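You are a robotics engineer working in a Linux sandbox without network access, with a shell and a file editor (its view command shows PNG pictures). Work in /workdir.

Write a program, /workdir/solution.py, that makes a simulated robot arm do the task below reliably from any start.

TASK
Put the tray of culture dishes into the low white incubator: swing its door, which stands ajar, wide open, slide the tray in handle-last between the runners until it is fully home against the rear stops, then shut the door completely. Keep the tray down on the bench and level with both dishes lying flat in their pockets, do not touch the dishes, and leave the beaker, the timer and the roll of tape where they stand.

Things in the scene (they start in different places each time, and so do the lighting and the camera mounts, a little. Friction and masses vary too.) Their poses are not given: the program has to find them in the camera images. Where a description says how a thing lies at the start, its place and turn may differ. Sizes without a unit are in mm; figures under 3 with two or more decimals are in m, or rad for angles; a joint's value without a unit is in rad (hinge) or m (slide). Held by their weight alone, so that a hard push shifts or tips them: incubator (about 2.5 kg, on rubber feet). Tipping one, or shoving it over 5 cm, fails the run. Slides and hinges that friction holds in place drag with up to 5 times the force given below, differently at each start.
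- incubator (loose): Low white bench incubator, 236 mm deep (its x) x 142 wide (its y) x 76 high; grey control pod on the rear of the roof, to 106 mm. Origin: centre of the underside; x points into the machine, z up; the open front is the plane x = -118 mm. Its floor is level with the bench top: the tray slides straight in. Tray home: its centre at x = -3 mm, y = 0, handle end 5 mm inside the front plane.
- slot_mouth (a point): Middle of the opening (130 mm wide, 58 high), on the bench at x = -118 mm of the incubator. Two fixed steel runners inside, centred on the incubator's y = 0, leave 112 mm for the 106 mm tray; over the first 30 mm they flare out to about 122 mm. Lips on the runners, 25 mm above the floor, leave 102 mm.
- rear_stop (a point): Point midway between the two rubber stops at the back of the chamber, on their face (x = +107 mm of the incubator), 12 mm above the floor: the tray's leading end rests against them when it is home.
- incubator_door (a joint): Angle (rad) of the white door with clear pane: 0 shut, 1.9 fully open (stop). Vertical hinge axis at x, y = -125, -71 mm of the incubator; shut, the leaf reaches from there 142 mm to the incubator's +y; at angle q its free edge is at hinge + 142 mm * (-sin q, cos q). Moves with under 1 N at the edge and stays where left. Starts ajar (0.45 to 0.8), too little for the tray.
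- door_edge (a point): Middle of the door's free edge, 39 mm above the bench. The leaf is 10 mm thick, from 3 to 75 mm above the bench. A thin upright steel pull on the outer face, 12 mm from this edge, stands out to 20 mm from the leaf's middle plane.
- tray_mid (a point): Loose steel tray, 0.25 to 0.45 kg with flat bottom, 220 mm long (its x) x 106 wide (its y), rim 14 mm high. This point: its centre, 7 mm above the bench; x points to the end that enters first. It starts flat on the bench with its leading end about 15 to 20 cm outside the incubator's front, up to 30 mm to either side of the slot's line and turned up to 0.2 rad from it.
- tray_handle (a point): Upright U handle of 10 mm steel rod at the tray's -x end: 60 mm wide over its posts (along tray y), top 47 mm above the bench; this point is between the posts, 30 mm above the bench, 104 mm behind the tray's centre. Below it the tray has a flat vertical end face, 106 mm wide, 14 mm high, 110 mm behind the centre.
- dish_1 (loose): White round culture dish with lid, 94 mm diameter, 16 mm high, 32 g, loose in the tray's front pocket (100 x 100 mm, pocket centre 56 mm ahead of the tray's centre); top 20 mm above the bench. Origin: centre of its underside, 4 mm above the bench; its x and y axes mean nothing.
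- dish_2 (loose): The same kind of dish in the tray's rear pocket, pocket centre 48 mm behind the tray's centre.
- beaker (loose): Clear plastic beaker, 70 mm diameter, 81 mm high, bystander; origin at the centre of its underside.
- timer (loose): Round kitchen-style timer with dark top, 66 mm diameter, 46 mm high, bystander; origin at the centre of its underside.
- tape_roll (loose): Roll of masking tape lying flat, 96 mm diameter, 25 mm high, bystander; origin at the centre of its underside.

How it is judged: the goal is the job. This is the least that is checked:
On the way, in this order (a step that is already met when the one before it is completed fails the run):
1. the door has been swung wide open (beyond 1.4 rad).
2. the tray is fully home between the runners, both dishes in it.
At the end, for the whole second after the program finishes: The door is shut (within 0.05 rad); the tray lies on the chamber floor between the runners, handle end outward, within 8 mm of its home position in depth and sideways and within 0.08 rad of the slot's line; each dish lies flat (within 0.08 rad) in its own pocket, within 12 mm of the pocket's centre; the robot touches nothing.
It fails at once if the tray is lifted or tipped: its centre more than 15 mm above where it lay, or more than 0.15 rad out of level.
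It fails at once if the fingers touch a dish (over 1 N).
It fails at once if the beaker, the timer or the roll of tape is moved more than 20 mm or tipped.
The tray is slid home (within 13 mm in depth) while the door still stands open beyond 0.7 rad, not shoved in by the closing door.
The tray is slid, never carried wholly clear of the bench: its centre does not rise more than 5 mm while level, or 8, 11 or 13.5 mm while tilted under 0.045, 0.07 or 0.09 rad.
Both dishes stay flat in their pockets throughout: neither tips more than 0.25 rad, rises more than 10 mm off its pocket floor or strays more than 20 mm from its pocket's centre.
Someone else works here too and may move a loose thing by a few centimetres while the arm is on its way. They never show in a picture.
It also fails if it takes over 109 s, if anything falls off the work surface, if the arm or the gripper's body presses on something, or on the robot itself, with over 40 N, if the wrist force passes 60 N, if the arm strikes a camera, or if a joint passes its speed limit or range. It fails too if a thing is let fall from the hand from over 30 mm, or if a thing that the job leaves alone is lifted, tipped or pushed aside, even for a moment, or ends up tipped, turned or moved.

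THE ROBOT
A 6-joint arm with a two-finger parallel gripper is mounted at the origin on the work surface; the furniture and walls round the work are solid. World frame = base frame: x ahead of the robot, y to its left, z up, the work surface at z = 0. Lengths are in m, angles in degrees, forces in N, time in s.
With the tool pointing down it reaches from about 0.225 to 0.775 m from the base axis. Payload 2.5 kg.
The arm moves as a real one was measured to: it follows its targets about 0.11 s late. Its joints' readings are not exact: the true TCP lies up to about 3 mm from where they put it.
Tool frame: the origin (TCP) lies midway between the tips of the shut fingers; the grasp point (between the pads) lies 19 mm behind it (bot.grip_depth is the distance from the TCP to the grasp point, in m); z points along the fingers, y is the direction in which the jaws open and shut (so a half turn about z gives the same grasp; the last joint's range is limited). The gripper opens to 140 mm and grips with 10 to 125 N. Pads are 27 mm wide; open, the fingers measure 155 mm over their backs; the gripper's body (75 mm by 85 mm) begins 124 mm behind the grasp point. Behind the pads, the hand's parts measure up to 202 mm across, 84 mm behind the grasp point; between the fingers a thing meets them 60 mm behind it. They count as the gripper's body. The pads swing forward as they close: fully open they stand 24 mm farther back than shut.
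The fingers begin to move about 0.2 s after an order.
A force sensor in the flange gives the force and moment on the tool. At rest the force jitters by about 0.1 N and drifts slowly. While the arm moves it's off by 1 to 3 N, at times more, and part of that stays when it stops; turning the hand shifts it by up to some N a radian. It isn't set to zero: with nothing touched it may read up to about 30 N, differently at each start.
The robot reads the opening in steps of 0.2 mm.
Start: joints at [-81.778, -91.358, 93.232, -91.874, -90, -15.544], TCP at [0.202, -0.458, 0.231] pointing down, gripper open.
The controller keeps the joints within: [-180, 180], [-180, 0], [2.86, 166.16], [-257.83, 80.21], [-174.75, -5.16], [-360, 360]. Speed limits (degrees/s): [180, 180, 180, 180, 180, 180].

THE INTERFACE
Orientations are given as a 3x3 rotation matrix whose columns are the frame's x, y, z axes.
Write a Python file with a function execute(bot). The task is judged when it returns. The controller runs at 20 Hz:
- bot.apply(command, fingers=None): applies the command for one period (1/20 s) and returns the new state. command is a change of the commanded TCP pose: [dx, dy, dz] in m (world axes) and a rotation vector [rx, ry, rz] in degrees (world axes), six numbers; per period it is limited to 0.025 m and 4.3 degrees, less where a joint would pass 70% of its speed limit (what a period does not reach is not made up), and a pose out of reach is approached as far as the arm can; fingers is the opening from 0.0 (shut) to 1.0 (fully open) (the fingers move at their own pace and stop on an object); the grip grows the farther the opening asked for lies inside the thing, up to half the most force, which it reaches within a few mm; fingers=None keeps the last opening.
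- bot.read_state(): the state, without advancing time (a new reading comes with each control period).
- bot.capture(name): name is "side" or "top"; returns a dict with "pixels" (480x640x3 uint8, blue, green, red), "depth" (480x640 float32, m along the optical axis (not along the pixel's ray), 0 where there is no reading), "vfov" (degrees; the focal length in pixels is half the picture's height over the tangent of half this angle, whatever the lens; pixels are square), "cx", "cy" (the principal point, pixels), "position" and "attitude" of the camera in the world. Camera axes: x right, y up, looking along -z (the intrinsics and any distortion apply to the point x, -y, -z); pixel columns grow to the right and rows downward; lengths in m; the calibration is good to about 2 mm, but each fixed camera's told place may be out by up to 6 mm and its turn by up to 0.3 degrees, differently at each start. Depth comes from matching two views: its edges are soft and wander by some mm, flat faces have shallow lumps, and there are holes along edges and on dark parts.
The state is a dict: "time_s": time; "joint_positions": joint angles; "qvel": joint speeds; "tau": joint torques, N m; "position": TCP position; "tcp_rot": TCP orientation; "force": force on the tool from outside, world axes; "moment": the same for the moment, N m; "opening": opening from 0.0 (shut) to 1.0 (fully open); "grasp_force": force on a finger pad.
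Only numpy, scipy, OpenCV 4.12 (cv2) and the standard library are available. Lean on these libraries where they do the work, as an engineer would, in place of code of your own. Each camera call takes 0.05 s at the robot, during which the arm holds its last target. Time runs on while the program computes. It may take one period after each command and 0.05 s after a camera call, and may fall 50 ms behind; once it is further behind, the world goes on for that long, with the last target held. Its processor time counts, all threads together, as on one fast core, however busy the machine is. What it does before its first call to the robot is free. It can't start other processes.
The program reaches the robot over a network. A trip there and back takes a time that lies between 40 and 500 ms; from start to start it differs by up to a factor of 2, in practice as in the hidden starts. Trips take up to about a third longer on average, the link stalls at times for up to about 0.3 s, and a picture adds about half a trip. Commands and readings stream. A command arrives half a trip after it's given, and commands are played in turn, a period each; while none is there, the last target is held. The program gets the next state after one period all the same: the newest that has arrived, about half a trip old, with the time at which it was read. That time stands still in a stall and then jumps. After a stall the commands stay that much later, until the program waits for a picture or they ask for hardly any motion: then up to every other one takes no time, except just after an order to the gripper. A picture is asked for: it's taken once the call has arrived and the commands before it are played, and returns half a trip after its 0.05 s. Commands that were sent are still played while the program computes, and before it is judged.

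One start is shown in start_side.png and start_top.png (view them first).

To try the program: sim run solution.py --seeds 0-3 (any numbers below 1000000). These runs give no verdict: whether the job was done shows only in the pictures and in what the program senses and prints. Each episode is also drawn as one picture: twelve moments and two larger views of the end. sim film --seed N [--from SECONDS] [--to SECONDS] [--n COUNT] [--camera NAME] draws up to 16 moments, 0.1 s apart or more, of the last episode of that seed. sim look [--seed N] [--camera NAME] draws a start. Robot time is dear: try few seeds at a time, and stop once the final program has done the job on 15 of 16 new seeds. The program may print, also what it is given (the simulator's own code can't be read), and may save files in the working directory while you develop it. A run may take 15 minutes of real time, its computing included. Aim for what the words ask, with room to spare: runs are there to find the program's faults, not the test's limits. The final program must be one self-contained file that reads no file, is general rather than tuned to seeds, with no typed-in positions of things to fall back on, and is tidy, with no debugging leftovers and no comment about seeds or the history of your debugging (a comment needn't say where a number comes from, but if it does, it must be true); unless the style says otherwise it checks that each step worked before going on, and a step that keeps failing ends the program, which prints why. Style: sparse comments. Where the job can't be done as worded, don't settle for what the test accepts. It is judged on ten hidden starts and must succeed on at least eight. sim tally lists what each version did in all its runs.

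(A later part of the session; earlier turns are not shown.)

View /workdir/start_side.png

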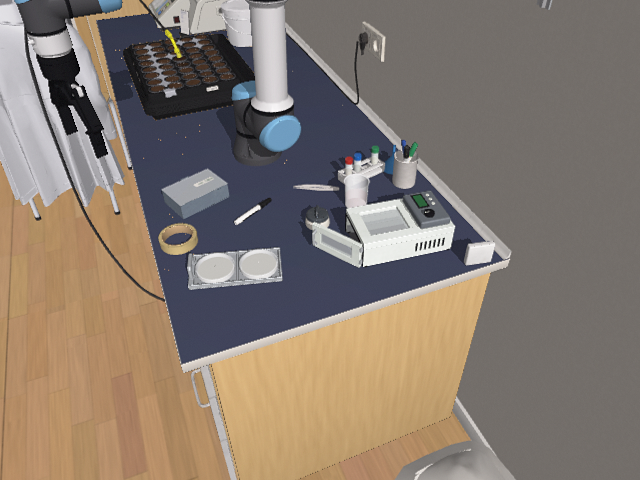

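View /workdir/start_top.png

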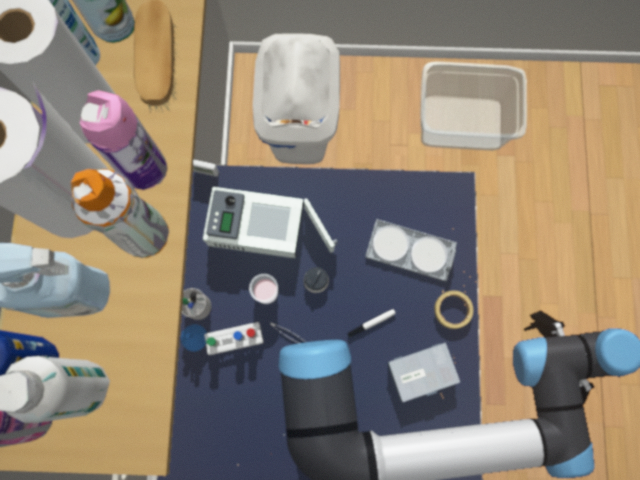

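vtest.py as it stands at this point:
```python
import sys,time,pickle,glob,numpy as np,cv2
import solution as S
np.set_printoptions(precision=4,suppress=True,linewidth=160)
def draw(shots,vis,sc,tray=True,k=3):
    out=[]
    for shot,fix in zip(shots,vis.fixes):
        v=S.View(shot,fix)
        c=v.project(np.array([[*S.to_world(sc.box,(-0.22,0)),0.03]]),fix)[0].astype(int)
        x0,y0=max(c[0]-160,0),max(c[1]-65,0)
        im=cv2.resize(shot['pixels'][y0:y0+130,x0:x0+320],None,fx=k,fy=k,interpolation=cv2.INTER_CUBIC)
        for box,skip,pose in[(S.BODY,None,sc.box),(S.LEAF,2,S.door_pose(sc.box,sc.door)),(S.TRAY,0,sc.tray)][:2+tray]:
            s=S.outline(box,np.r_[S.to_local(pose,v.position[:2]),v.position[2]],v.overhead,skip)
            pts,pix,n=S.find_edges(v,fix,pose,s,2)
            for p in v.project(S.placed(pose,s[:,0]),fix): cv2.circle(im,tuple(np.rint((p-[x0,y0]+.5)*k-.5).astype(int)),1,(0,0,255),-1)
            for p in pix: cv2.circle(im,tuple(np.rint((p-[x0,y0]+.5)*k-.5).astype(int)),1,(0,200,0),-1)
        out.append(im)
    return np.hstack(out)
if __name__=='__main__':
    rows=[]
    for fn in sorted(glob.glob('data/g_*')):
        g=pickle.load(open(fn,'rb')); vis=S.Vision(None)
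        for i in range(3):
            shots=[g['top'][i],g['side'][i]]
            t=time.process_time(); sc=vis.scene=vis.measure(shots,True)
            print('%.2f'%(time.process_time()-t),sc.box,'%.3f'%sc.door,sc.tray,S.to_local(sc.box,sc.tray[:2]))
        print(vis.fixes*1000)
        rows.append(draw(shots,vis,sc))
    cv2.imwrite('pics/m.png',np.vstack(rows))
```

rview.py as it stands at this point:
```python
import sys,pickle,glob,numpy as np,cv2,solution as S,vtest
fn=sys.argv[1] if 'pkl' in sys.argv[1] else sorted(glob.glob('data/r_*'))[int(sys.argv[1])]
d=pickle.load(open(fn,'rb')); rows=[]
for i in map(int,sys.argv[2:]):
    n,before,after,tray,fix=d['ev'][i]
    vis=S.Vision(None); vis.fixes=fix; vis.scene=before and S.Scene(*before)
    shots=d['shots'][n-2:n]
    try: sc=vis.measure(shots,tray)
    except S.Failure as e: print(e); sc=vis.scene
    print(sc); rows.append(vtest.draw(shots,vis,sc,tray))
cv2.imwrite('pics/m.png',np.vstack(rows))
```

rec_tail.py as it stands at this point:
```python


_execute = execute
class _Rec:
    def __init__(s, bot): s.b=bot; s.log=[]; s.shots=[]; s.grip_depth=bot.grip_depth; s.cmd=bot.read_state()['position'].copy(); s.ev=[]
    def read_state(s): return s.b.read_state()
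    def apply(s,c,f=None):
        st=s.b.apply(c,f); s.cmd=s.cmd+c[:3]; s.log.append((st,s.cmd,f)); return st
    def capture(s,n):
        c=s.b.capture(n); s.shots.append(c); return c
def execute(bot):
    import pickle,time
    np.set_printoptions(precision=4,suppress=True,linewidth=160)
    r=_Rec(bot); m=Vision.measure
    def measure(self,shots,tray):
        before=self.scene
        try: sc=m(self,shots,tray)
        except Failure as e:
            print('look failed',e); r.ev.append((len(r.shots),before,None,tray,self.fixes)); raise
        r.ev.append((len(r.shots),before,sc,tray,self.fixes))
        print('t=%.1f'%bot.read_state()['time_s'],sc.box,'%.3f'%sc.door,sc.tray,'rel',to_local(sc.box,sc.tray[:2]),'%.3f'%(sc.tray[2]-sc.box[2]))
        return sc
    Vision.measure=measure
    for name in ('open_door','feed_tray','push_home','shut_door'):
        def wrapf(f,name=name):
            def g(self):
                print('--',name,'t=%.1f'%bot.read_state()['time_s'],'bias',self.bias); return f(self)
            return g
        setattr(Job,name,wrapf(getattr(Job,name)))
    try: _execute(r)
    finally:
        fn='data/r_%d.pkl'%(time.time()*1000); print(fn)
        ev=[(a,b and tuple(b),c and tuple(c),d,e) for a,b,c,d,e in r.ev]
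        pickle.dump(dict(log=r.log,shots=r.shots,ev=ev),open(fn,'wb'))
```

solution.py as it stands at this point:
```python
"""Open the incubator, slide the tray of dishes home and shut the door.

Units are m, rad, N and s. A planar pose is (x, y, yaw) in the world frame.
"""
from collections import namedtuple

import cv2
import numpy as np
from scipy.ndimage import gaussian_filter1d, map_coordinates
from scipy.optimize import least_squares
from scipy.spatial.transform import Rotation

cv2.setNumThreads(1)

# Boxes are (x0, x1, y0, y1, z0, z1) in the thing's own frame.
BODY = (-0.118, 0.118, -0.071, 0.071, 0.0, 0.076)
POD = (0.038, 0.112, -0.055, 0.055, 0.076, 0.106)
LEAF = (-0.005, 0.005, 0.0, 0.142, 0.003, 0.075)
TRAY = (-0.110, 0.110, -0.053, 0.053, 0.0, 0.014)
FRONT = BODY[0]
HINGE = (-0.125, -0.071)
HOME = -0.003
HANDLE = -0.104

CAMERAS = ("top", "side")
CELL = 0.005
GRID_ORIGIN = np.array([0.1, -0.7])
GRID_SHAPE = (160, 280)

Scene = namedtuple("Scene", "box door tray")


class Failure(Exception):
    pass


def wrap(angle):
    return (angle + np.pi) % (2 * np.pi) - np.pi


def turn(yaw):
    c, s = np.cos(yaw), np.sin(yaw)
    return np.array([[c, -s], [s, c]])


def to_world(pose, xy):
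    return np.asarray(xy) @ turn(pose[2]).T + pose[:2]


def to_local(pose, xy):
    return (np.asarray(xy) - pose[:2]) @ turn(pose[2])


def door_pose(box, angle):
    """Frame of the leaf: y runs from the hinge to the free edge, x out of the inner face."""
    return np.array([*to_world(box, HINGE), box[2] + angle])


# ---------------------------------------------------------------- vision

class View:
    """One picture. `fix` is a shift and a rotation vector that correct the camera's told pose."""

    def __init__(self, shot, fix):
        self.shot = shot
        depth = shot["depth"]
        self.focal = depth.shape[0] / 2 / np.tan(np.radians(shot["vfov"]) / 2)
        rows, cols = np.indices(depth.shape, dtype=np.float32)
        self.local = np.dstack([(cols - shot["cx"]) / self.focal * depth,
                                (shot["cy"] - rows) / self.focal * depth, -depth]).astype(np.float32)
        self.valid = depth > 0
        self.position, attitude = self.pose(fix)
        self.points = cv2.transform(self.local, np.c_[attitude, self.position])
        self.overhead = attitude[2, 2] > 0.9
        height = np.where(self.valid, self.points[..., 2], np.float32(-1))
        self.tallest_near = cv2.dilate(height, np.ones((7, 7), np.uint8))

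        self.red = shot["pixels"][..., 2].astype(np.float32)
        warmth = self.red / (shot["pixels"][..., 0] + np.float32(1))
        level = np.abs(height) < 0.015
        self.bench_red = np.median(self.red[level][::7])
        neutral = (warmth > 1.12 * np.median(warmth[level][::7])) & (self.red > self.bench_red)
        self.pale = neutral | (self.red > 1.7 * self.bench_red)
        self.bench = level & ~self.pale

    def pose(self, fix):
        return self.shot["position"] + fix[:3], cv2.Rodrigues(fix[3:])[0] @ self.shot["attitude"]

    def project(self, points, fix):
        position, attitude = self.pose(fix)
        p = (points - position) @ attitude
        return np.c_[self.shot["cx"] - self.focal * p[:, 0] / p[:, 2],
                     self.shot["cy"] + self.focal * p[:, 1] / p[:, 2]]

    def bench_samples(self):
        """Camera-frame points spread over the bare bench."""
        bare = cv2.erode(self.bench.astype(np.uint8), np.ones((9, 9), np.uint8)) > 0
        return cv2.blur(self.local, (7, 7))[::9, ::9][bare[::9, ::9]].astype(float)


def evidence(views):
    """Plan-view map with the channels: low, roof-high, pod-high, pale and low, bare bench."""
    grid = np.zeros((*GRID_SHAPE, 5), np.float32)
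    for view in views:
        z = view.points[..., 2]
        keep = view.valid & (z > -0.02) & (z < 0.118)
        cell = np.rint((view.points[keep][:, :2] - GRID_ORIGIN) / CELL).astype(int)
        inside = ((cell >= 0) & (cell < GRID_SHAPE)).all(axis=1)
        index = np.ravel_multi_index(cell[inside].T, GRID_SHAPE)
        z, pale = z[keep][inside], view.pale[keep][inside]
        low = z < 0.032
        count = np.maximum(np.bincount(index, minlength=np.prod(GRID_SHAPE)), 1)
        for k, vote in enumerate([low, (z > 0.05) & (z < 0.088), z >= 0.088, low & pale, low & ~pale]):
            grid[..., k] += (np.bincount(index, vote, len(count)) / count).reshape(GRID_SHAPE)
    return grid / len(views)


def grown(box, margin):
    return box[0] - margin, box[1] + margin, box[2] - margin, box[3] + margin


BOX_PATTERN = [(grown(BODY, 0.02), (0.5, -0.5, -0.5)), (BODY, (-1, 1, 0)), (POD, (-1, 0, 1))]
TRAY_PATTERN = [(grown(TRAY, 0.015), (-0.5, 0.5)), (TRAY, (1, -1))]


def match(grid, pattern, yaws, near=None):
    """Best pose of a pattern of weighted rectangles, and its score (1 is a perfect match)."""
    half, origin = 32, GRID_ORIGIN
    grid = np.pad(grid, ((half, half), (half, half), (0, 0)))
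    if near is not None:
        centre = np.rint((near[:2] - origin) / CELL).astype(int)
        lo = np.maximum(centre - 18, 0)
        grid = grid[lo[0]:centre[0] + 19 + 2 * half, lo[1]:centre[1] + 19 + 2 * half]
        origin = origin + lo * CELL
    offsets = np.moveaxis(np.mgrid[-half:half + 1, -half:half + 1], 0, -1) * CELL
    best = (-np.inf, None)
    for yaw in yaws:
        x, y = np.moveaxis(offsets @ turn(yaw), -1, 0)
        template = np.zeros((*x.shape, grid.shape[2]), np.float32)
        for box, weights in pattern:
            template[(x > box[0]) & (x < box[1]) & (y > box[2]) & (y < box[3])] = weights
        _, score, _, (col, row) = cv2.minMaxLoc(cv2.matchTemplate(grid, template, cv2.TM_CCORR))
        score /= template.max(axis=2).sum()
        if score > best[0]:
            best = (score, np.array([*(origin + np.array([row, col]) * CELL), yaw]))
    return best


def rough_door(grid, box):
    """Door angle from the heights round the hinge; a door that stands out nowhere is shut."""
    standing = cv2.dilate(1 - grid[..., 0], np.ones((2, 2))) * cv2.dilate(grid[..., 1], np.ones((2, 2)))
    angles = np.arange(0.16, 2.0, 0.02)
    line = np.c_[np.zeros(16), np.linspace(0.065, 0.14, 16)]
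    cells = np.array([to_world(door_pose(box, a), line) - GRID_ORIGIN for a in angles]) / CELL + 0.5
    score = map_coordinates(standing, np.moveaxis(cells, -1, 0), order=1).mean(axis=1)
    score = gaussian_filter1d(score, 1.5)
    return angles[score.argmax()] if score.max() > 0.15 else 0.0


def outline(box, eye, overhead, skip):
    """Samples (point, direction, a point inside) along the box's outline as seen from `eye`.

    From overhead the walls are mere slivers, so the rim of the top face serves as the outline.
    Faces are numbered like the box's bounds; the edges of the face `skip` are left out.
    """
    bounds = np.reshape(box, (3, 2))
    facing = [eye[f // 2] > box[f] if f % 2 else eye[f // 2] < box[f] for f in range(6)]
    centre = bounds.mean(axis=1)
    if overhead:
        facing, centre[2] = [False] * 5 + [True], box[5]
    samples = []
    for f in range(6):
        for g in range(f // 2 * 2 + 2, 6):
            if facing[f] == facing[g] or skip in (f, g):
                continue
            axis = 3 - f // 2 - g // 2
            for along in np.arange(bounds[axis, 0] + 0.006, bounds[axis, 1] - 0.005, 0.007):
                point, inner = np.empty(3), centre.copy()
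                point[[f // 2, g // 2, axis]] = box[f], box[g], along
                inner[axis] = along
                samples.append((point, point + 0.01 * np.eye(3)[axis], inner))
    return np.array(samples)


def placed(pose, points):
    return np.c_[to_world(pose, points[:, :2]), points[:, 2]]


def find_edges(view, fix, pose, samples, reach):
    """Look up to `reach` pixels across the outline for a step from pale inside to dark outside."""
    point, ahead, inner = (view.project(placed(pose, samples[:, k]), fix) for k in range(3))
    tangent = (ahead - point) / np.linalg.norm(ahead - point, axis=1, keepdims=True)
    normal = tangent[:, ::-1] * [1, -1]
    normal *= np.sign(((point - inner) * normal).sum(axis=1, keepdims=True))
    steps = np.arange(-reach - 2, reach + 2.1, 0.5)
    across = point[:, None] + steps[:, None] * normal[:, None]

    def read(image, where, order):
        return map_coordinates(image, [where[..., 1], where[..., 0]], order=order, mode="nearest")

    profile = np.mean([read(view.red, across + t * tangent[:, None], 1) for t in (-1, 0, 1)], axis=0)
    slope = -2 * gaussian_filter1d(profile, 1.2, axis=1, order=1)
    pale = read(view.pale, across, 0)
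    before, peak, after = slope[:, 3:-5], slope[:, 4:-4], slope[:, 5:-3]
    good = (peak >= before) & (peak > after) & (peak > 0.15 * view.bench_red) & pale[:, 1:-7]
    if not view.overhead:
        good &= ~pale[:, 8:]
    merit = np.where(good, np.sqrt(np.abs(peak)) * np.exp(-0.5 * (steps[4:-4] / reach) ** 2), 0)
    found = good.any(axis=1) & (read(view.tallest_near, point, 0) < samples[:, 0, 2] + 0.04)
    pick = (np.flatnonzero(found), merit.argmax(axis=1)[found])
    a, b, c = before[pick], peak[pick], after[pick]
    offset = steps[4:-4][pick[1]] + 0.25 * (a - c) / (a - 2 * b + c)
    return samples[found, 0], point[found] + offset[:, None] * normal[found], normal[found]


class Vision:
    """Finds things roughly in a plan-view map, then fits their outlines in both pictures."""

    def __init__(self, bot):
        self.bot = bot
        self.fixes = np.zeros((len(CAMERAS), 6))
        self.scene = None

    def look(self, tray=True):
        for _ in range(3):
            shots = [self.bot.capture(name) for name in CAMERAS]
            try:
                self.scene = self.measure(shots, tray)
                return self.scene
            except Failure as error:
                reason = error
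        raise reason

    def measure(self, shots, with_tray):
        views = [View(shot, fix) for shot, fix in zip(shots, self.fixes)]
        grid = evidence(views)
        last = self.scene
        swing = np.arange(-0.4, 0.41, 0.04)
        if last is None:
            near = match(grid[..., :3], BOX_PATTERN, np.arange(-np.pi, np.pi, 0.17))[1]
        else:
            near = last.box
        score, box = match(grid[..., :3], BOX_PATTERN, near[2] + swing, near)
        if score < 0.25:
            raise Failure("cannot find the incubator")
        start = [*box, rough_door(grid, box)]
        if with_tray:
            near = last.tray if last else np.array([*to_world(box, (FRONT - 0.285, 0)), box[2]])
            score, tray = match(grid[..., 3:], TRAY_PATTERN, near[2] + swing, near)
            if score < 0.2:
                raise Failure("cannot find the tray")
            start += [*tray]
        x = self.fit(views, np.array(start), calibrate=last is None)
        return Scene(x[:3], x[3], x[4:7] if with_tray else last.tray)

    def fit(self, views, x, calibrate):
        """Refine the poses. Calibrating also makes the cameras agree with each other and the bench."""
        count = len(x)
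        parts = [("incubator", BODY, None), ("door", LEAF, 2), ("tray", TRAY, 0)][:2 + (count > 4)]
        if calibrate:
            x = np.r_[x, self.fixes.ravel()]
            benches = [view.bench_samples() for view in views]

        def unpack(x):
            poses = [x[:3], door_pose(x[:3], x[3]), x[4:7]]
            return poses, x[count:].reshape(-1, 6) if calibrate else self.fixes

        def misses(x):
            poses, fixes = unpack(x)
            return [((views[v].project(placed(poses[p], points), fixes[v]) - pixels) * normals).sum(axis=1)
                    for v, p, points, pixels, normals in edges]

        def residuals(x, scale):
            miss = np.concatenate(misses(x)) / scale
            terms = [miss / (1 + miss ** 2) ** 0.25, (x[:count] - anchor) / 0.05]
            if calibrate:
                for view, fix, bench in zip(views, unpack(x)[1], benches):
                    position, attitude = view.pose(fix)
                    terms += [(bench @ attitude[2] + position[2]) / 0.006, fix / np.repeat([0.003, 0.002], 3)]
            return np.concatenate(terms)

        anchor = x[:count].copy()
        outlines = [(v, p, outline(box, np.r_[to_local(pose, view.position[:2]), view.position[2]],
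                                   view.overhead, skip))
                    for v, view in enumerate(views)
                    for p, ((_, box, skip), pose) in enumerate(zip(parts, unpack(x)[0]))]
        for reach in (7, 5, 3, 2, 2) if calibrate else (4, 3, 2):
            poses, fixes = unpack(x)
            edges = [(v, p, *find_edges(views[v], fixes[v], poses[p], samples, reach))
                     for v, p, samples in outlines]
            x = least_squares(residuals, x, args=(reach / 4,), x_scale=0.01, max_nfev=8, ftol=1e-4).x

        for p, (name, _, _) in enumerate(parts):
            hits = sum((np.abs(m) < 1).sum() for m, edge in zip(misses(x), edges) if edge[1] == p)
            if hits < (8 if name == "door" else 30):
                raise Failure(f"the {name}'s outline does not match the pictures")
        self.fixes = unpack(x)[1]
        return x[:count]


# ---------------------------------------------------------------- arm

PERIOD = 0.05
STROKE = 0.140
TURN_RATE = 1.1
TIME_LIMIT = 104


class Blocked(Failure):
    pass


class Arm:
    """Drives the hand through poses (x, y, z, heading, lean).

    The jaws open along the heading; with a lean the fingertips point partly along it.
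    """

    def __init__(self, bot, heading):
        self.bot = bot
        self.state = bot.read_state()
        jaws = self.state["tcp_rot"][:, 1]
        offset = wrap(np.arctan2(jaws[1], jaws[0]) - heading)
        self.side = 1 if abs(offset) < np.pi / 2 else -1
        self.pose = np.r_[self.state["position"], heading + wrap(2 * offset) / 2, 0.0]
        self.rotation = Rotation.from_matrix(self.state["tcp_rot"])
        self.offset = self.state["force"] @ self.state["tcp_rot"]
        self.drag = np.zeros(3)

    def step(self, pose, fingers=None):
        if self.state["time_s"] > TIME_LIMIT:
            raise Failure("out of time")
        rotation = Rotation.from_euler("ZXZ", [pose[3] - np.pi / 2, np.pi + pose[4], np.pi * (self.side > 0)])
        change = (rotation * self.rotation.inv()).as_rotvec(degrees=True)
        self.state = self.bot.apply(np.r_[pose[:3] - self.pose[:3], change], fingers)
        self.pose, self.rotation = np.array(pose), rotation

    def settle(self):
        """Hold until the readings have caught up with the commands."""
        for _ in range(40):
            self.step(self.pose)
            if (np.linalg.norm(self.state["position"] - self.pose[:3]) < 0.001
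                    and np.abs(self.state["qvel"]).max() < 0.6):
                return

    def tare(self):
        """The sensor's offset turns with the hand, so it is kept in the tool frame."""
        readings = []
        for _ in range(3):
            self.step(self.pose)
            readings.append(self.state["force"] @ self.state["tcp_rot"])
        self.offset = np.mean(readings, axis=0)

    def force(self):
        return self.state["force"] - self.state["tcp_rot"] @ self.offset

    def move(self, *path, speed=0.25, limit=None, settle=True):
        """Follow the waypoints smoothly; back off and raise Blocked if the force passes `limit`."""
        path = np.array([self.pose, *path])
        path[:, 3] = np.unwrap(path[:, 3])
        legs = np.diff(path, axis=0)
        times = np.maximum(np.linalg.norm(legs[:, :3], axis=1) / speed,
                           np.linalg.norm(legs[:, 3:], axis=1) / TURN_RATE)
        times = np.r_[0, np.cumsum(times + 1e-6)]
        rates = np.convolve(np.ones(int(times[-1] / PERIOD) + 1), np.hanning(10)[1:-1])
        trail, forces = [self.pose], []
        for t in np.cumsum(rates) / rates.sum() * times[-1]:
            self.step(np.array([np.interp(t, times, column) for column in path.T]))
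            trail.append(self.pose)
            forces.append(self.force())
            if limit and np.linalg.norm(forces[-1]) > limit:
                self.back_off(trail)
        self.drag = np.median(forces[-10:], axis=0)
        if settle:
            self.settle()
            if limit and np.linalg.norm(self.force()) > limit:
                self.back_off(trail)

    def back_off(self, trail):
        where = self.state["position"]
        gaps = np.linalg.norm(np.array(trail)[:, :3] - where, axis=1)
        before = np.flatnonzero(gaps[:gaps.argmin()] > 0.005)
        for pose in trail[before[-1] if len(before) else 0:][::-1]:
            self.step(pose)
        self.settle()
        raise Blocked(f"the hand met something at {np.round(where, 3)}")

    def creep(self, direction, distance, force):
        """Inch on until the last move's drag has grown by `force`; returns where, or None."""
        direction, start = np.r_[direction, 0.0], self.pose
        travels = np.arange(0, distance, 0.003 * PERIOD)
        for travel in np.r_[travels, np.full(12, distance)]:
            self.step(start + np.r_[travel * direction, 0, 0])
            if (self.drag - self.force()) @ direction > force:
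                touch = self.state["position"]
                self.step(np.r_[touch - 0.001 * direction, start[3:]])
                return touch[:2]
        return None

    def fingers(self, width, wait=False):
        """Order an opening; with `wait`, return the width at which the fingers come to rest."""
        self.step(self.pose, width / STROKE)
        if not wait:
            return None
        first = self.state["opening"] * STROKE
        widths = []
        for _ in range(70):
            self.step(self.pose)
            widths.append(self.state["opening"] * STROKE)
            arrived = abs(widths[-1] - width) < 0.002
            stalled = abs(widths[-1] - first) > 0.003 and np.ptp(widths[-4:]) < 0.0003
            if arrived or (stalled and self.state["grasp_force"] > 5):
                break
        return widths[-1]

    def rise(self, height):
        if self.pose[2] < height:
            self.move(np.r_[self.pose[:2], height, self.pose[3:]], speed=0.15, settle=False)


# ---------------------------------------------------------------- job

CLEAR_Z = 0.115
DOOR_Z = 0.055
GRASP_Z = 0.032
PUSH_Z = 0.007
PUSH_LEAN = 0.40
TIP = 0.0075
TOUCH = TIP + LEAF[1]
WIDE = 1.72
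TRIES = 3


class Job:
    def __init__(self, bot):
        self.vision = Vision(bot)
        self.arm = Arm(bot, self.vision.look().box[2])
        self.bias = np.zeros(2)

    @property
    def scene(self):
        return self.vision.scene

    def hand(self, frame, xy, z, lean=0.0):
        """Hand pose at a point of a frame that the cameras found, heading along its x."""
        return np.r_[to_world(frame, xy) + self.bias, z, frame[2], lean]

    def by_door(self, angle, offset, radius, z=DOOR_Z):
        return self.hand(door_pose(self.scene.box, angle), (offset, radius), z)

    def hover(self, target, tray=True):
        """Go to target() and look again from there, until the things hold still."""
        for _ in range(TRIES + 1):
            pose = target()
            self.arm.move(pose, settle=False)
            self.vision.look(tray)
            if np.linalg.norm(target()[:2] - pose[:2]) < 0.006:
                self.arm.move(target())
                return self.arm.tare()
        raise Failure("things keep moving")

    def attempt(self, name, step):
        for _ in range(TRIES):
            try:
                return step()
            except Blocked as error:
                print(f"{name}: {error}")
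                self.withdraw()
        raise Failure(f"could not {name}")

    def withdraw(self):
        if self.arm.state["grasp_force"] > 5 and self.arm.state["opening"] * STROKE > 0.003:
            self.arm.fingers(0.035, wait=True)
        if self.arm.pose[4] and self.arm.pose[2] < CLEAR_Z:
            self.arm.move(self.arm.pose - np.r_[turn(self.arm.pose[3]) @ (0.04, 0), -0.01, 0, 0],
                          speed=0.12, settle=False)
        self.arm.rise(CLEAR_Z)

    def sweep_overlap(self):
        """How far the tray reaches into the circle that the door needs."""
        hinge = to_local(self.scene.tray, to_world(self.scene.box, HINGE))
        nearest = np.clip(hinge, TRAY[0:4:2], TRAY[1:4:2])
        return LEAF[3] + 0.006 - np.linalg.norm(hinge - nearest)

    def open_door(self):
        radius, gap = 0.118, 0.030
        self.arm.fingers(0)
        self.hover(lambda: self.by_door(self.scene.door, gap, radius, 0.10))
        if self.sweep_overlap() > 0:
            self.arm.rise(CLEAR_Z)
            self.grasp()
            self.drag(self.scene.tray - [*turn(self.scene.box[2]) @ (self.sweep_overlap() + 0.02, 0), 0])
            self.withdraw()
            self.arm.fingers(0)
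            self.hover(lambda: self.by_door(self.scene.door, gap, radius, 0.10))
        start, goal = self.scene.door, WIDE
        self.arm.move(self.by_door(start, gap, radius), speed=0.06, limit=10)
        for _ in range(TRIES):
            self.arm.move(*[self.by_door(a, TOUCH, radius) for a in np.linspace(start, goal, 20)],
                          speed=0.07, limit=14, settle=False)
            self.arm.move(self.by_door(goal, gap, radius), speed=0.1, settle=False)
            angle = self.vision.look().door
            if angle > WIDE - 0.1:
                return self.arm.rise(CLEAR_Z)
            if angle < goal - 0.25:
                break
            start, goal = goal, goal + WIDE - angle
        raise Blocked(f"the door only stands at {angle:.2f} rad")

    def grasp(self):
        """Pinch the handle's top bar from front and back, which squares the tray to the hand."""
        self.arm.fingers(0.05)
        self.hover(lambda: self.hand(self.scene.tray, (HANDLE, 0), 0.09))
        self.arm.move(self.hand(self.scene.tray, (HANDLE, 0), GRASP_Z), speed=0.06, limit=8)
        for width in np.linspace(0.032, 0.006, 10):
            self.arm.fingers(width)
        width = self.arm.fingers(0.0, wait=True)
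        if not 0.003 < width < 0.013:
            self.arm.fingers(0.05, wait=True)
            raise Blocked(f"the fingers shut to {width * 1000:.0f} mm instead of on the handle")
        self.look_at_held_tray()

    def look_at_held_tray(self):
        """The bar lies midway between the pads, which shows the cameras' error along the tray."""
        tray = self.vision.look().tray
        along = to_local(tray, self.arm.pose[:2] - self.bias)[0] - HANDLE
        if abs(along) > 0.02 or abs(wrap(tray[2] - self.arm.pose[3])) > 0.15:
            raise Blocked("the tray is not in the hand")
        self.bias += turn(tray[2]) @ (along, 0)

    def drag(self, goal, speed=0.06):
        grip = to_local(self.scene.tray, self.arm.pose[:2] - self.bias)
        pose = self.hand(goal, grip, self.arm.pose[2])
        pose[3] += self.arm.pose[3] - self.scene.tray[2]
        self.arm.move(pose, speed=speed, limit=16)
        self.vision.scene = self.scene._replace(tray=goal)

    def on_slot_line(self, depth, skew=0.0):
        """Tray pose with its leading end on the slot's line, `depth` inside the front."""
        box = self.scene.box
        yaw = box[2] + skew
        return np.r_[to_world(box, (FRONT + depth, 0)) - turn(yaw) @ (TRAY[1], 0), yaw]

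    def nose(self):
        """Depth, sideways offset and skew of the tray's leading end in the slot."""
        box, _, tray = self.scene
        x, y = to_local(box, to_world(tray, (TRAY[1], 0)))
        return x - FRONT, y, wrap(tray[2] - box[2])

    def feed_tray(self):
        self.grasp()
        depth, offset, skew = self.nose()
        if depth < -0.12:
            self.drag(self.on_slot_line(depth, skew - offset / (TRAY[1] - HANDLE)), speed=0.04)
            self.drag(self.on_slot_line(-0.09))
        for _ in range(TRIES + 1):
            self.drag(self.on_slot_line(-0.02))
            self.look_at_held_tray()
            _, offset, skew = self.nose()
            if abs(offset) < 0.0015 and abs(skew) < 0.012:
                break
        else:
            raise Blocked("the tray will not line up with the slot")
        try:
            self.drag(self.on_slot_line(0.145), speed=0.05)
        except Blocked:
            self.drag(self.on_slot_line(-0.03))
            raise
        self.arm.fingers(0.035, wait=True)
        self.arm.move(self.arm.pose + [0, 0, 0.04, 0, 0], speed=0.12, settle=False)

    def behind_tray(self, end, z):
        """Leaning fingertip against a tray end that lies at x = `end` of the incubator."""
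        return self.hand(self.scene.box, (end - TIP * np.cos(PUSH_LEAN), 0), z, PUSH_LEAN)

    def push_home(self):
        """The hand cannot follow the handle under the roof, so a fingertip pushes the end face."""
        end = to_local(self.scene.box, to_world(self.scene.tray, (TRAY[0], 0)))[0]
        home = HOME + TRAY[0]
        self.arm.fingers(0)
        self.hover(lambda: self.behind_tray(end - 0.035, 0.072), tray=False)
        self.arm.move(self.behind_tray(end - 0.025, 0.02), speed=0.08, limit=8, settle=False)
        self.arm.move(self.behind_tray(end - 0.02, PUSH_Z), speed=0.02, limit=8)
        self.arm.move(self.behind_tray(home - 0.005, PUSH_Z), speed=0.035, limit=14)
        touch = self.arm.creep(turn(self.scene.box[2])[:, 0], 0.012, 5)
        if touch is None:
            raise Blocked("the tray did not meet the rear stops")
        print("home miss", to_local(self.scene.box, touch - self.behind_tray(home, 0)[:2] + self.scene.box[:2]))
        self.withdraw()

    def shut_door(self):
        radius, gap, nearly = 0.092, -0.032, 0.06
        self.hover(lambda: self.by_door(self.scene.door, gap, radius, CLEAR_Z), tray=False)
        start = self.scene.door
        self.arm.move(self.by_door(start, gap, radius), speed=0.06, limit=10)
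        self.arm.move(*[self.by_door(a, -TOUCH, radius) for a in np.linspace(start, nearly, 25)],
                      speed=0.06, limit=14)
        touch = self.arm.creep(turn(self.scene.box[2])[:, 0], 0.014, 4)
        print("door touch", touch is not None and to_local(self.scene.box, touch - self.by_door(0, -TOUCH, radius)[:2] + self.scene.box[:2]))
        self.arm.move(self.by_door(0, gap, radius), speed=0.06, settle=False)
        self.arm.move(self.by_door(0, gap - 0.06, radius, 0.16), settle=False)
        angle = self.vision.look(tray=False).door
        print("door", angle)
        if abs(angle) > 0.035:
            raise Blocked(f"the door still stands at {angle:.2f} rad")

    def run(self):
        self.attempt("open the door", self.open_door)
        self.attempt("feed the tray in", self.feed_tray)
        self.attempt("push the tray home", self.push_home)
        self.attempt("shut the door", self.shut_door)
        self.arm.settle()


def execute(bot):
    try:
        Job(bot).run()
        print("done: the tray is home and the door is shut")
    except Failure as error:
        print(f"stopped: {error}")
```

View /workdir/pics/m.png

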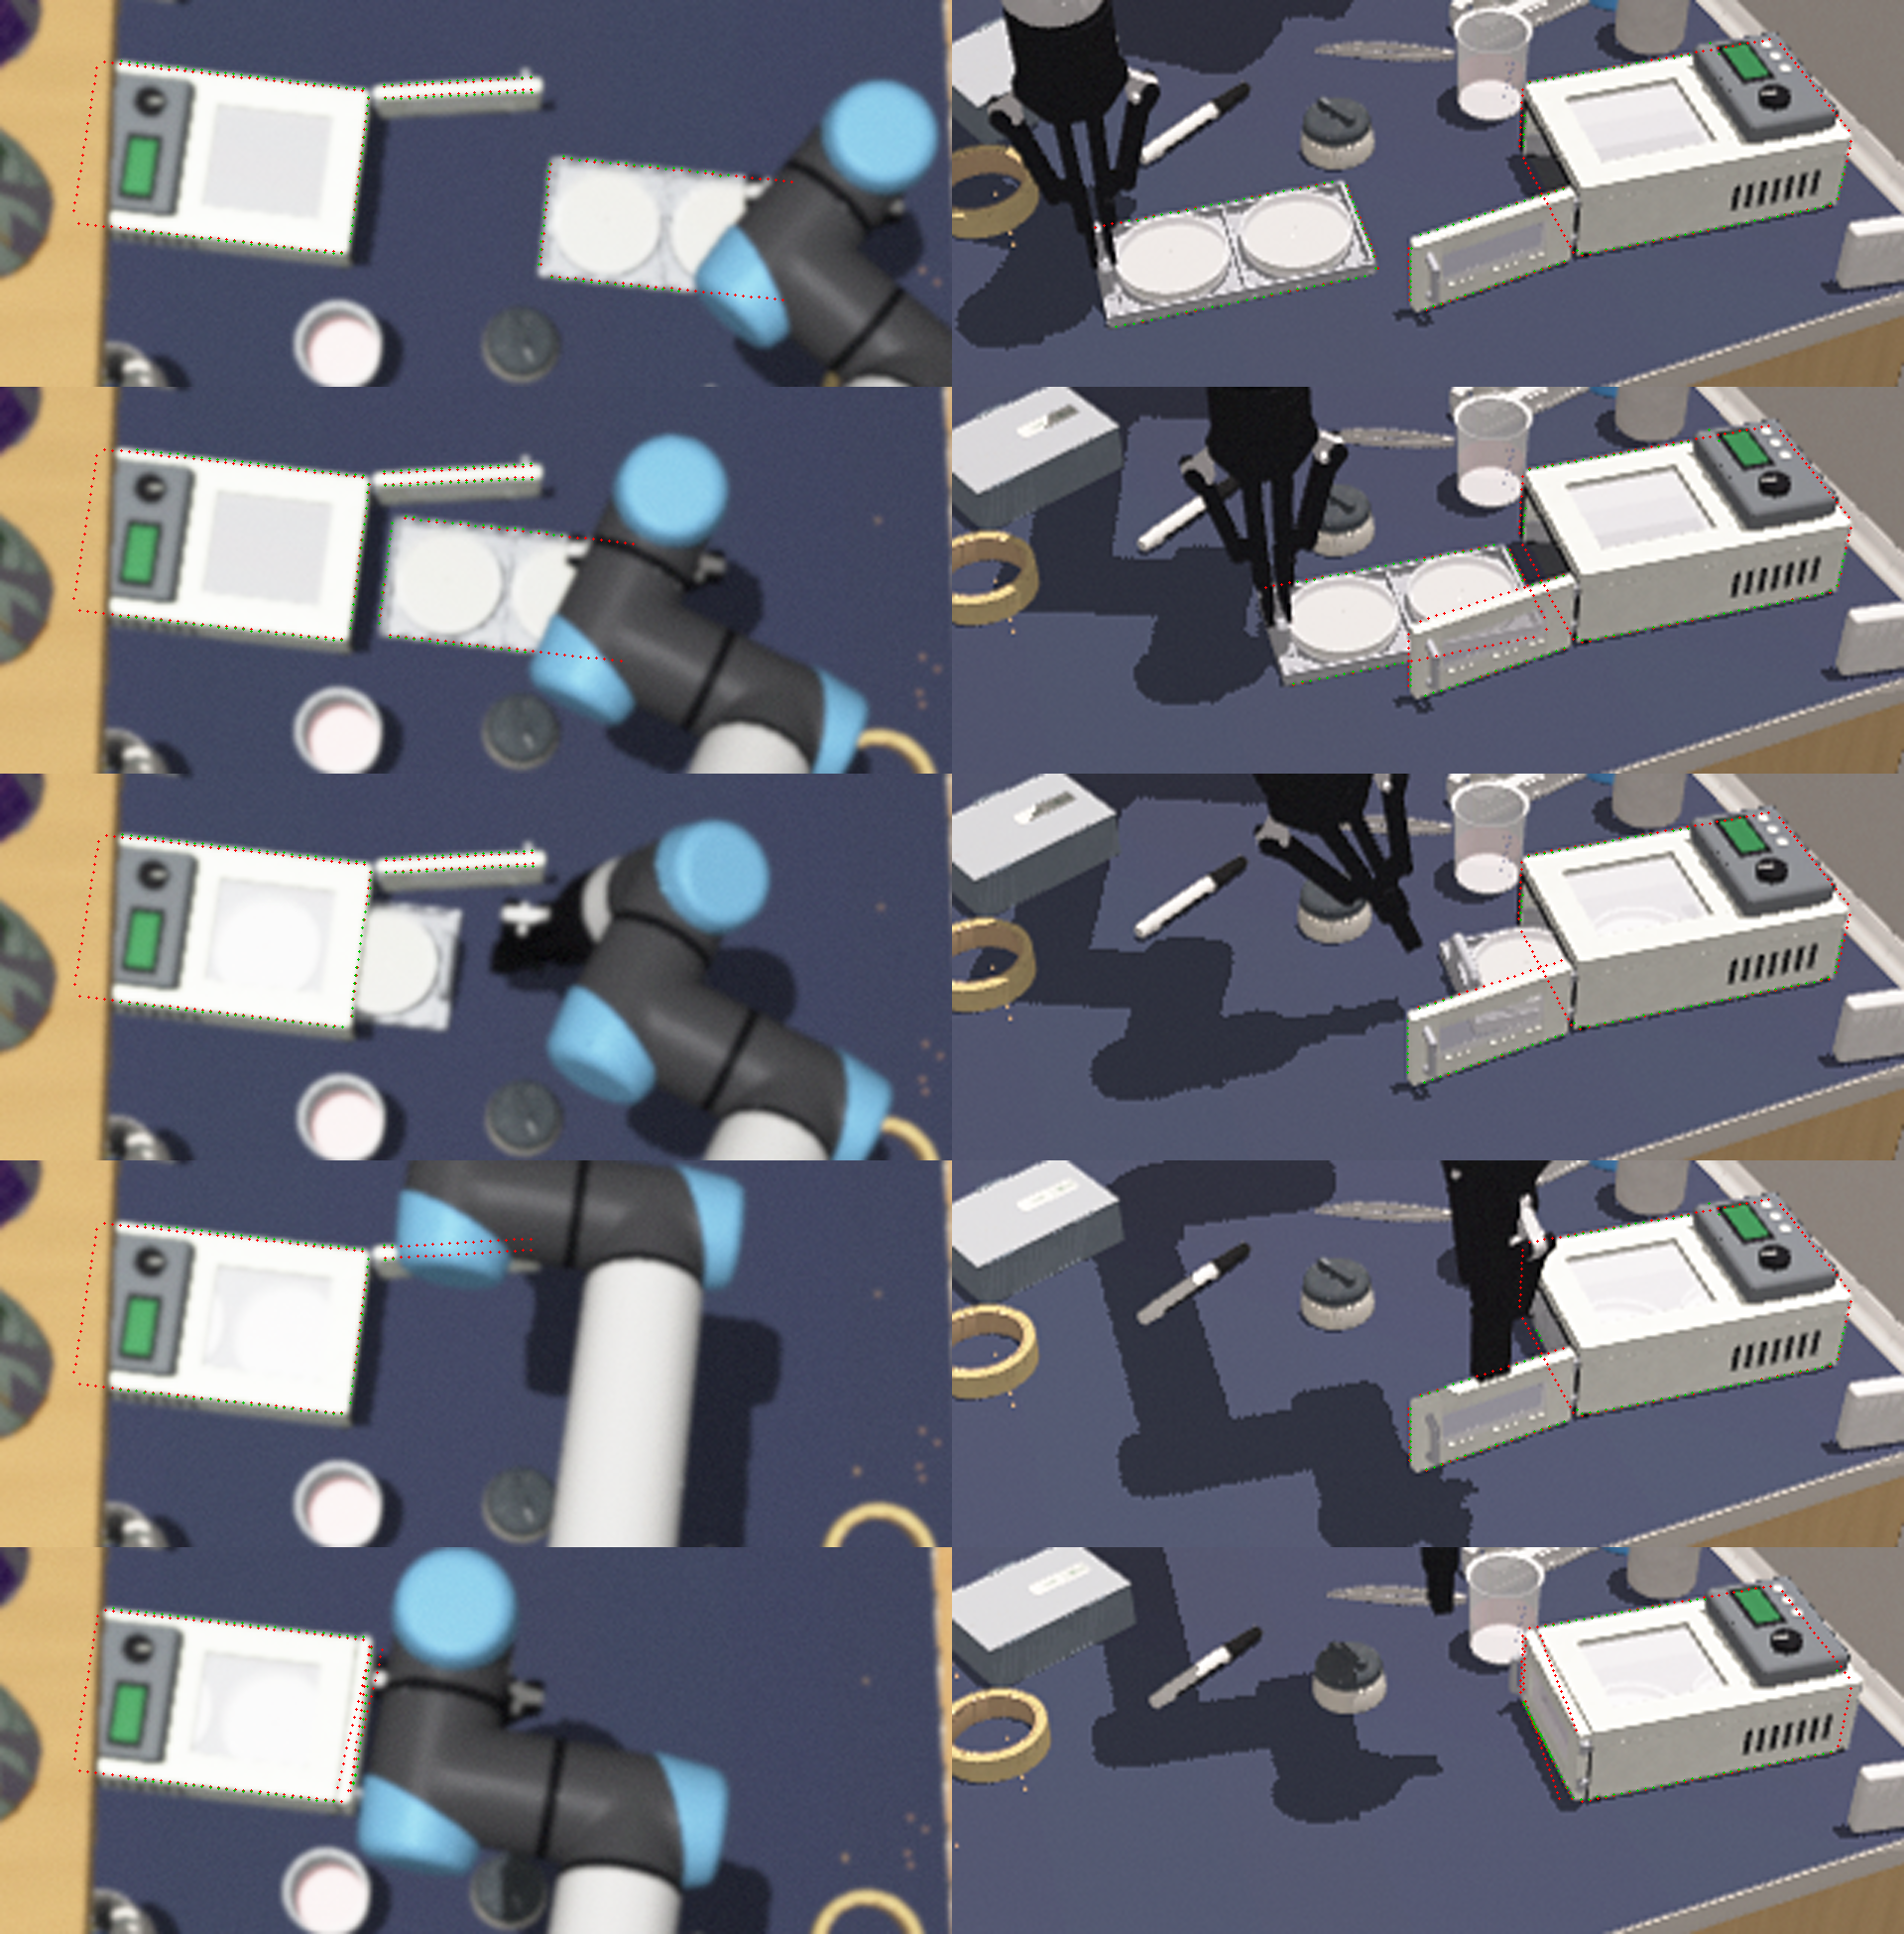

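```bash
cd /workdir; python3 - <<'E'
s=open('solution.py').read()
def rep(a,b):
    global s
    assert s.count(a)==1,(a,s.count(a))
    s=s.replace(a,b)
rep('''Scene = namedtuple("Scene", "box door tray")


class Failure(Exception):
    pass
''','''# `box` and `tray` are planar poses, `jut` is how far the tray sticks out of the mouth.
Scene = namedtuple("Scene", "box door tray jut")


class Failure(Exception):
    """A step did not work; it may be tried again."""


class OutOfTime(Exception):
    pass
''')
rep('''class Blocked(Failure):
    pass


''','')
s=s.replace('Blocked','Failure')
rep('raise Failure("out of time")','raise OutOfTime("out of time")')
rep('angles = np.arange(0.16, 2.0, 0.02)','angles = np.arange(0.2, 2.0, 0.02)')
rep('''def outline(box''','''def jut_length(grid, box):
    """Length of the pale, low strip that runs out of the mouth."""
    lengths = np.arange(0, 0.25, CELL / 2)
    strip = np.stack(np.meshgrid(FRONT - lengths, np.linspace(-0.04, 0.04, 17), indexing="ij"), axis=-1)
    cells = (to_world(box, strip) - GRID_ORIGIN) / CELL
    votes = map_coordinates(grid[..., 3] - grid[..., 4], np.moveaxis(cells, -1, 0), order=1)
    return lengths[np.cumsum(votes.mean(axis=1) - 0.05).argmax()]


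def outline(box''')
rep("the edges of the face `skip` are left out","edges of the faces in `skip` are left out")
rep("or skip in (f, g):","or f in skip or g in skip:")
rep("x[4:7] if with_tray else last.tray)","x[4:7] if with_tray else last.tray, jut_length(grid, x[:3]))")
rep('''        parts = [("incubator", BODY, None), ("door", LEAF, 2), ("tray", TRAY, 0)][:2 + (count > 4)]
''','''        # A shut door hides the body's front and its own inner face; the handle blurs the tray's rear end.
        shut = x[3] == 0
        parts = [("incubator", BODY, [0] if shut else []), ("door", LEAF, [1, 2] if shut else [2]),
                 ("tray", TRAY, [0])][:2 + (count > 4)]
''')
a=s.index('    def fingers(self'); b=s.index('    def rise(self')
s=s[:a]+'''    def fingers(self, width):
        self.step(self.pose, width / STROKE)

    def width(self):
        return self.state["opening"] * STROKE

    def wait_until(self, condition):
        for _ in range(50):
            self.step(self.pose)
            if condition():
                return True
        return False

    def pinch(self):
        """Shut the fingers gently; returns whether they hold something."""
        for width in np.linspace(0.032, 0, 12):
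            self.fingers(width)
        self.wait_until(lambda: self.state["grasp_force"] > 40 or self.width() < 0.001)
        return self.state["grasp_force"] > 40 and self.width() > 0.002

    def release(self, width):
        self.fingers(width)
        if not self.wait_until(lambda: self.width() > width - 0.004):
            raise Failure("the fingers do not open")

'''+s[b:]
a=s.index('class Job:')
s=s[:a]+'''class Job:
    def __init__(self, bot):
        self.vision = Vision(bot)
        self.arm = Arm(bot, self.vision.look().box[2])
        self.bias = np.zeros(2)  # the arm's frame less the cameras' frame
        self.grip = None  # the hand's planar pose in the tray's frame while it holds the tray

    @property
    def scene(self):
        return self.vision.scene

    def run(self):
        self.attempt("open the door", self.open_door)
        self.attempt("feed the tray in", self.feed_tray)
        self.attempt("push the tray home", self.push_home)
        self.attempt("shut the door", self.shut_door)

    def attempt(self, name, step):
        for _ in range(TRIES):
            try:
                return step()
            except Failure as error:
                print(f"trying to {name}: {error}")
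                self.withdraw()
        raise Failure(f"could not {name}")

    def hand(self, frame, xy, z, lean=0.0):
        """Hand pose at a point of a frame that the cameras found, heading along its x."""
        return np.r_[to_world(frame, xy) + self.bias, z, frame[2], lean]

    def hover(self, target, tray=False):
        """Go to target() and look again from there, until the things hold still."""
        for _ in range(TRIES + 1):
            pose = target()
            self.arm.move(pose, settle=False)
            self.vision.look(tray)
            if np.linalg.norm(target()[:2] - pose[:2]) < 0.006:
                self.arm.move(target())
                return self.arm.tare()
        raise Failure("things keep moving")

    def let_go(self):
        self.arm.release(0.035)
        self.grip = None

    def withdraw(self):
        if self.grip is not None:
            self.let_go()
        pose = self.arm.pose
        if pose[4] and pose[2] < CLEAR_Z:
            self.arm.move(pose + np.r_[turn(pose[3]) @ (-0.04, 0), 0.01, 0, 0], speed=0.12, settle=False)
        self.arm.rise(CLEAR_Z)

    # The door is pushed near its top with the shut fingers, which pass over the timer and the tray.

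    def by_door(self, angle, offset, radius, z=DOOR_Z):
        return self.hand(door_pose(self.scene.box, angle), (offset, radius), z)

    def door_arc(self, start, end, offset, radius):
        return [self.by_door(angle, offset, radius) for angle in np.linspace(start, end, 25)]

    def sweep_overlap(self):
        """How far the tray reaches into the circle that the door needs."""
        hinge = to_local(self.scene.tray, to_world(self.scene.box, HINGE))
        nearest = np.clip(hinge, TRAY[0:4:2], TRAY[1:4:2])
        return LEAF[3] + 0.005 - np.linalg.norm(hinge - nearest)

    def open_door(self):
        radius, gap = 0.118, 0.030
        for _ in range(TRIES):
            self.arm.fingers(0)
            self.hover(lambda: self.by_door(self.scene.door, gap, radius, 0.10), tray=True)
            if self.sweep_overlap() < 0:
                break
            self.grasp()
            back = turn(self.scene.box[2]) @ (max(self.sweep_overlap(), 0) + 0.015, 0)
            self.drag(self.scene.tray - np.r_[back, 0])
            self.withdraw()
        else:
            raise Failure("the tray stays in the door's way")
        start, goal = self.scene.door, WIDE
        self.arm.move(self.by_door(start, gap, radius), speed=0.06, limit=10)
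        for _ in range(TRIES):
            self.arm.move(*self.door_arc(start, goal, TOUCH, radius), speed=0.07, limit=16, settle=False)
            self.arm.move(self.by_door(goal, gap, radius), speed=0.1, settle=False)
            angle = self.vision.look(tray=False).door
            if angle > WIDE - 0.1:
                return self.arm.rise(CLEAR_Z)
            if angle < goal - 0.25:
                break
            start, goal = goal, goal + WIDE - angle
        raise Failure(f"the door only stands at {angle:.2f} rad")

    def shut_door(self):
        radius, gap = 0.092, -0.032
        self.hover(lambda: self.by_door(self.scene.door, gap, radius, CLEAR_Z))
        if self.scene.jut > 0.02:
            self.push_home()
            self.hover(lambda: self.by_door(self.scene.door, gap, radius, CLEAR_Z))
        start = max(self.scene.door, 0.1)
        self.arm.move(self.by_door(start, gap, radius), speed=0.06, limit=10)
        self.arm.move(*self.door_arc(start, 0.1, -TOUCH, radius), self.by_door(0, -TOUCH - 0.005, radius),
                      speed=0.06, limit=18)
        touch = self.arm.creep(0.015, 4)
        print("door touch", touch)
        self.arm.move(self.by_door(0, gap, radius), speed=0.06, settle=False)
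        self.arm.rise(CLEAR_Z)
        self.arm.move(self.by_door(0, -0.18, radius, 0.15), settle=False)
        angle = self.vision.look(tray=False).door
        if abs(angle) > 0.03:
            raise Failure(f"the door still stands at {angle:.2f} rad")

    # The tray is steered by its handle until the runners guide it, then pushed by its end face.

    def grasp(self):
        """Pinch the handle's top bar from front and back, which squares the tray to the hand."""
        self.arm.fingers(0.05)
        self.hover(lambda: self.hand(self.scene.tray, (HANDLE, 0), 0.09), tray=True)
        self.arm.move(self.hand(self.scene.tray, (HANDLE, 0), GRASP_Z), speed=0.06, limit=8)
        self.grip = np.array([HANDLE, 0, 0])
        if not self.arm.pinch() or self.arm.width() > 0.015:
            raise Failure("the fingers missed the handle")
        self.look_at_held_tray()

    def look_at_held_tray(self):
        """The bar lies midway between the pads, which shows the cameras' error along the tray."""
        tray = self.vision.look().tray
        x, y = to_local(tray, self.arm.pose[:2] - self.bias)
        twist = wrap(self.arm.pose[3] - tray[2])
        if abs(x - HANDLE) > 0.02 or abs(y) > 0.025 or abs(twist) > 0.15:
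            raise Failure("the tray is not in the hand")
        self.bias += turn(tray[2]) @ (x - HANDLE, 0)
        self.grip = np.array([HANDLE, y, twist])

    def drag(self, goal, speed=0.06):
        pose = self.hand(goal, self.grip[:2], GRASP_Z) + [0, 0, 0, self.grip[2], 0]
        try:
            self.arm.move(pose, speed=speed, limit=18)
        finally:
            yaw = self.arm.pose[3] - self.grip[2]
            centre = self.arm.pose[:2] - self.bias - turn(yaw) @ self.grip[:2]
            self.vision.scene = self.scene._replace(tray=np.r_[centre, yaw])

    def on_slot_line(self, depth, skew=0.0):
        """Tray pose with its leading end on the slot's line, `depth` inside the front."""
        box = self.scene.box
        yaw = box[2] + skew
        return np.r_[to_world(box, (FRONT + depth, 0)) - turn(yaw) @ (TRAY[1], 0), yaw]

    def nose(self):
        """Depth, sideways offset and skew of the tray's leading end in the slot."""
        box, tray = self.scene.box, self.scene.tray
        x, y = to_local(box, to_world(tray, (TRAY[1], 0)))
        return x - FRONT, y, wrap(tray[2] - box[2])

    def feed_tray(self):
        self.grasp()
        depth, offset, skew = self.nose()
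        if depth < -0.11:
            # Swing the leading end onto the line first, to clear the door and the bystanders.
            self.drag(self.on_slot_line(depth, skew - offset / (TRAY[1] - HANDLE)), speed=0.03)
            self.drag(self.on_slot_line(-0.08))
            self.look_at_held_tray()
        for _ in range(TRIES + 1):
            self.drag(self.on_slot_line(-0.02))
            self.look_at_held_tray()
            depth, offset, skew = self.nose()
            if abs(depth + 0.02) < 0.008 and abs(offset) < 0.002 and abs(skew) < 0.015:
                break
        else:
            raise Failure("the tray will not line up with the slot")
        try:
            self.drag(self.on_slot_line(0.145), speed=0.05)
        except Failure:
            self.drag(self.on_slot_line(-0.04))
            raise
        self.let_go()
        self.arm.rise(0.075)

    def behind_tray(self, jut, z):
        """Leaning fingertip against the end face of a tray that sticks out by `jut`."""
        return self.hand(self.scene.box, (FRONT - jut - TIP * np.cos(PUSH_LEAN), 0), z, PUSH_LEAN)

    def push_home(self):
        home = FRONT - HOME - TRAY[0]
        self.arm.fingers(0)
        expected = 2 * TRAY[1] - self.nose()[0]
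        self.hover(lambda: self.behind_tray(max(expected, self.scene.jut) + 0.035, 0.075))
        jut = max(expected, self.scene.jut)
        self.arm.move(self.behind_tray(jut + 0.025, 0.02), speed=0.08, limit=8, settle=False)
        self.arm.move(self.behind_tray(jut + 0.02, PUSH_Z), speed=0.02, limit=8)
        self.arm.move(self.behind_tray(home + 0.004, PUSH_Z), speed=0.035, limit=14)
        touch = self.arm.creep(0.014, 5)
        print("tray touch", touch, expected, self.scene.jut, self.arm.drag)
        if touch is None:
            raise Failure("the tray did not meet the rear stops")
        self.withdraw()


def execute(bot):
    try:
        Job(bot).run()
        print("done: the tray is home and the door is shut")
    except (Failure, OutOfTime) as error:
        print(f"stopped: {error}")
'''
a=s.index('    def creep(self'); b=s.index('    def fingers(self')
s=s[:a]+'''    def creep(self, distance, force):
        """Inch along the heading until the last move's drag has grown by `force`; returns how far, or None."""
        start = self.pose
        direction = np.r_[turn(start[3])[:, 0], 0.0]
        for travel in np.r_[np.arange(0, distance, 0.003 * PERIOD), np.full(12, distance)]:
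            self.step(start + np.r_[travel * direction, 0, 0])
            if (self.drag - self.force()) @ direction > force:
                reached = (self.state["position"] - start[:3]) @ direction
                self.step(start + np.r_[(reached - 0.001) * direction, 0, 0])
                return reached
        return None

'''+s[b:]
open('solution.py','w').write(s)
E
sed -i 's/(S.BODY,None,sc.box),(S.LEAF,2,/(S.BODY,[],sc.box),(S.LEAF,[2],/; s/(S.TRAY,0,/(S.TRAY,[0],/' vtest.py
sed -i "s/S.Scene(\*before)/S.Scene(*(tuple(before)+(0,))[:4])/" rview.py
sed -i "s/'%.3f'%(sc.tray\[2\]-sc.box\[2\]))/'%.3f jut %.3f'%(sc.tray[2]-sc.box[2],sc.jut))/" rec_tail.py
python3 rview.py -1 6 7 8 9 10 11 12
```

```text
Scene(box=array([0.5203, 0.2667, 1.4534]), door=np.float64(1.7453210539392092), tray=array([0.5108, 0.1825, 1.4588]), jut=np.float64(0.08))
Scene(box=array([0.5199, 0.2651, 1.4592]), door=np.float64(1.7412272869554182), tray=array([0.5108, 0.1825, 1.4588]), jut=np.float64(0.0))
Scene(box=array([0.5201, 0.2648, 1.4567]), door=np.float64(-0.0062925292911588755), tray=array([0.5108, 0.1825, 1.4588]), jut=np.float64(0.0))
Scene(box=array([0.52  , 0.2651, 1.4597]), door=np.float64(-0.013358149376708336), tray=array([0.5108, 0.1825, 1.4588]), jut=np.float64(0.0125))
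Scene(box=array([0.52  , 0.2646, 1.4577]), door=np.float64(-0.0064770987769468494), tray=array([0.5108, 0.1825, 1.4588]), jut=np.float64(0.01))
Scene(box=array([0.52  , 0.2651, 1.4603]), door=np.float64(-0.013815216395997306), tray=array([0.5108, 0.1825, 1.4588]), jut=np.float64(0.01))
Scene(box=array([0.5201, 0.2646, 1.4574]), door=np.float64(-0.00557727216247035), tray=array([0.5108, 0.1825, 1.4588]), jut=np.float64(0.01))
```

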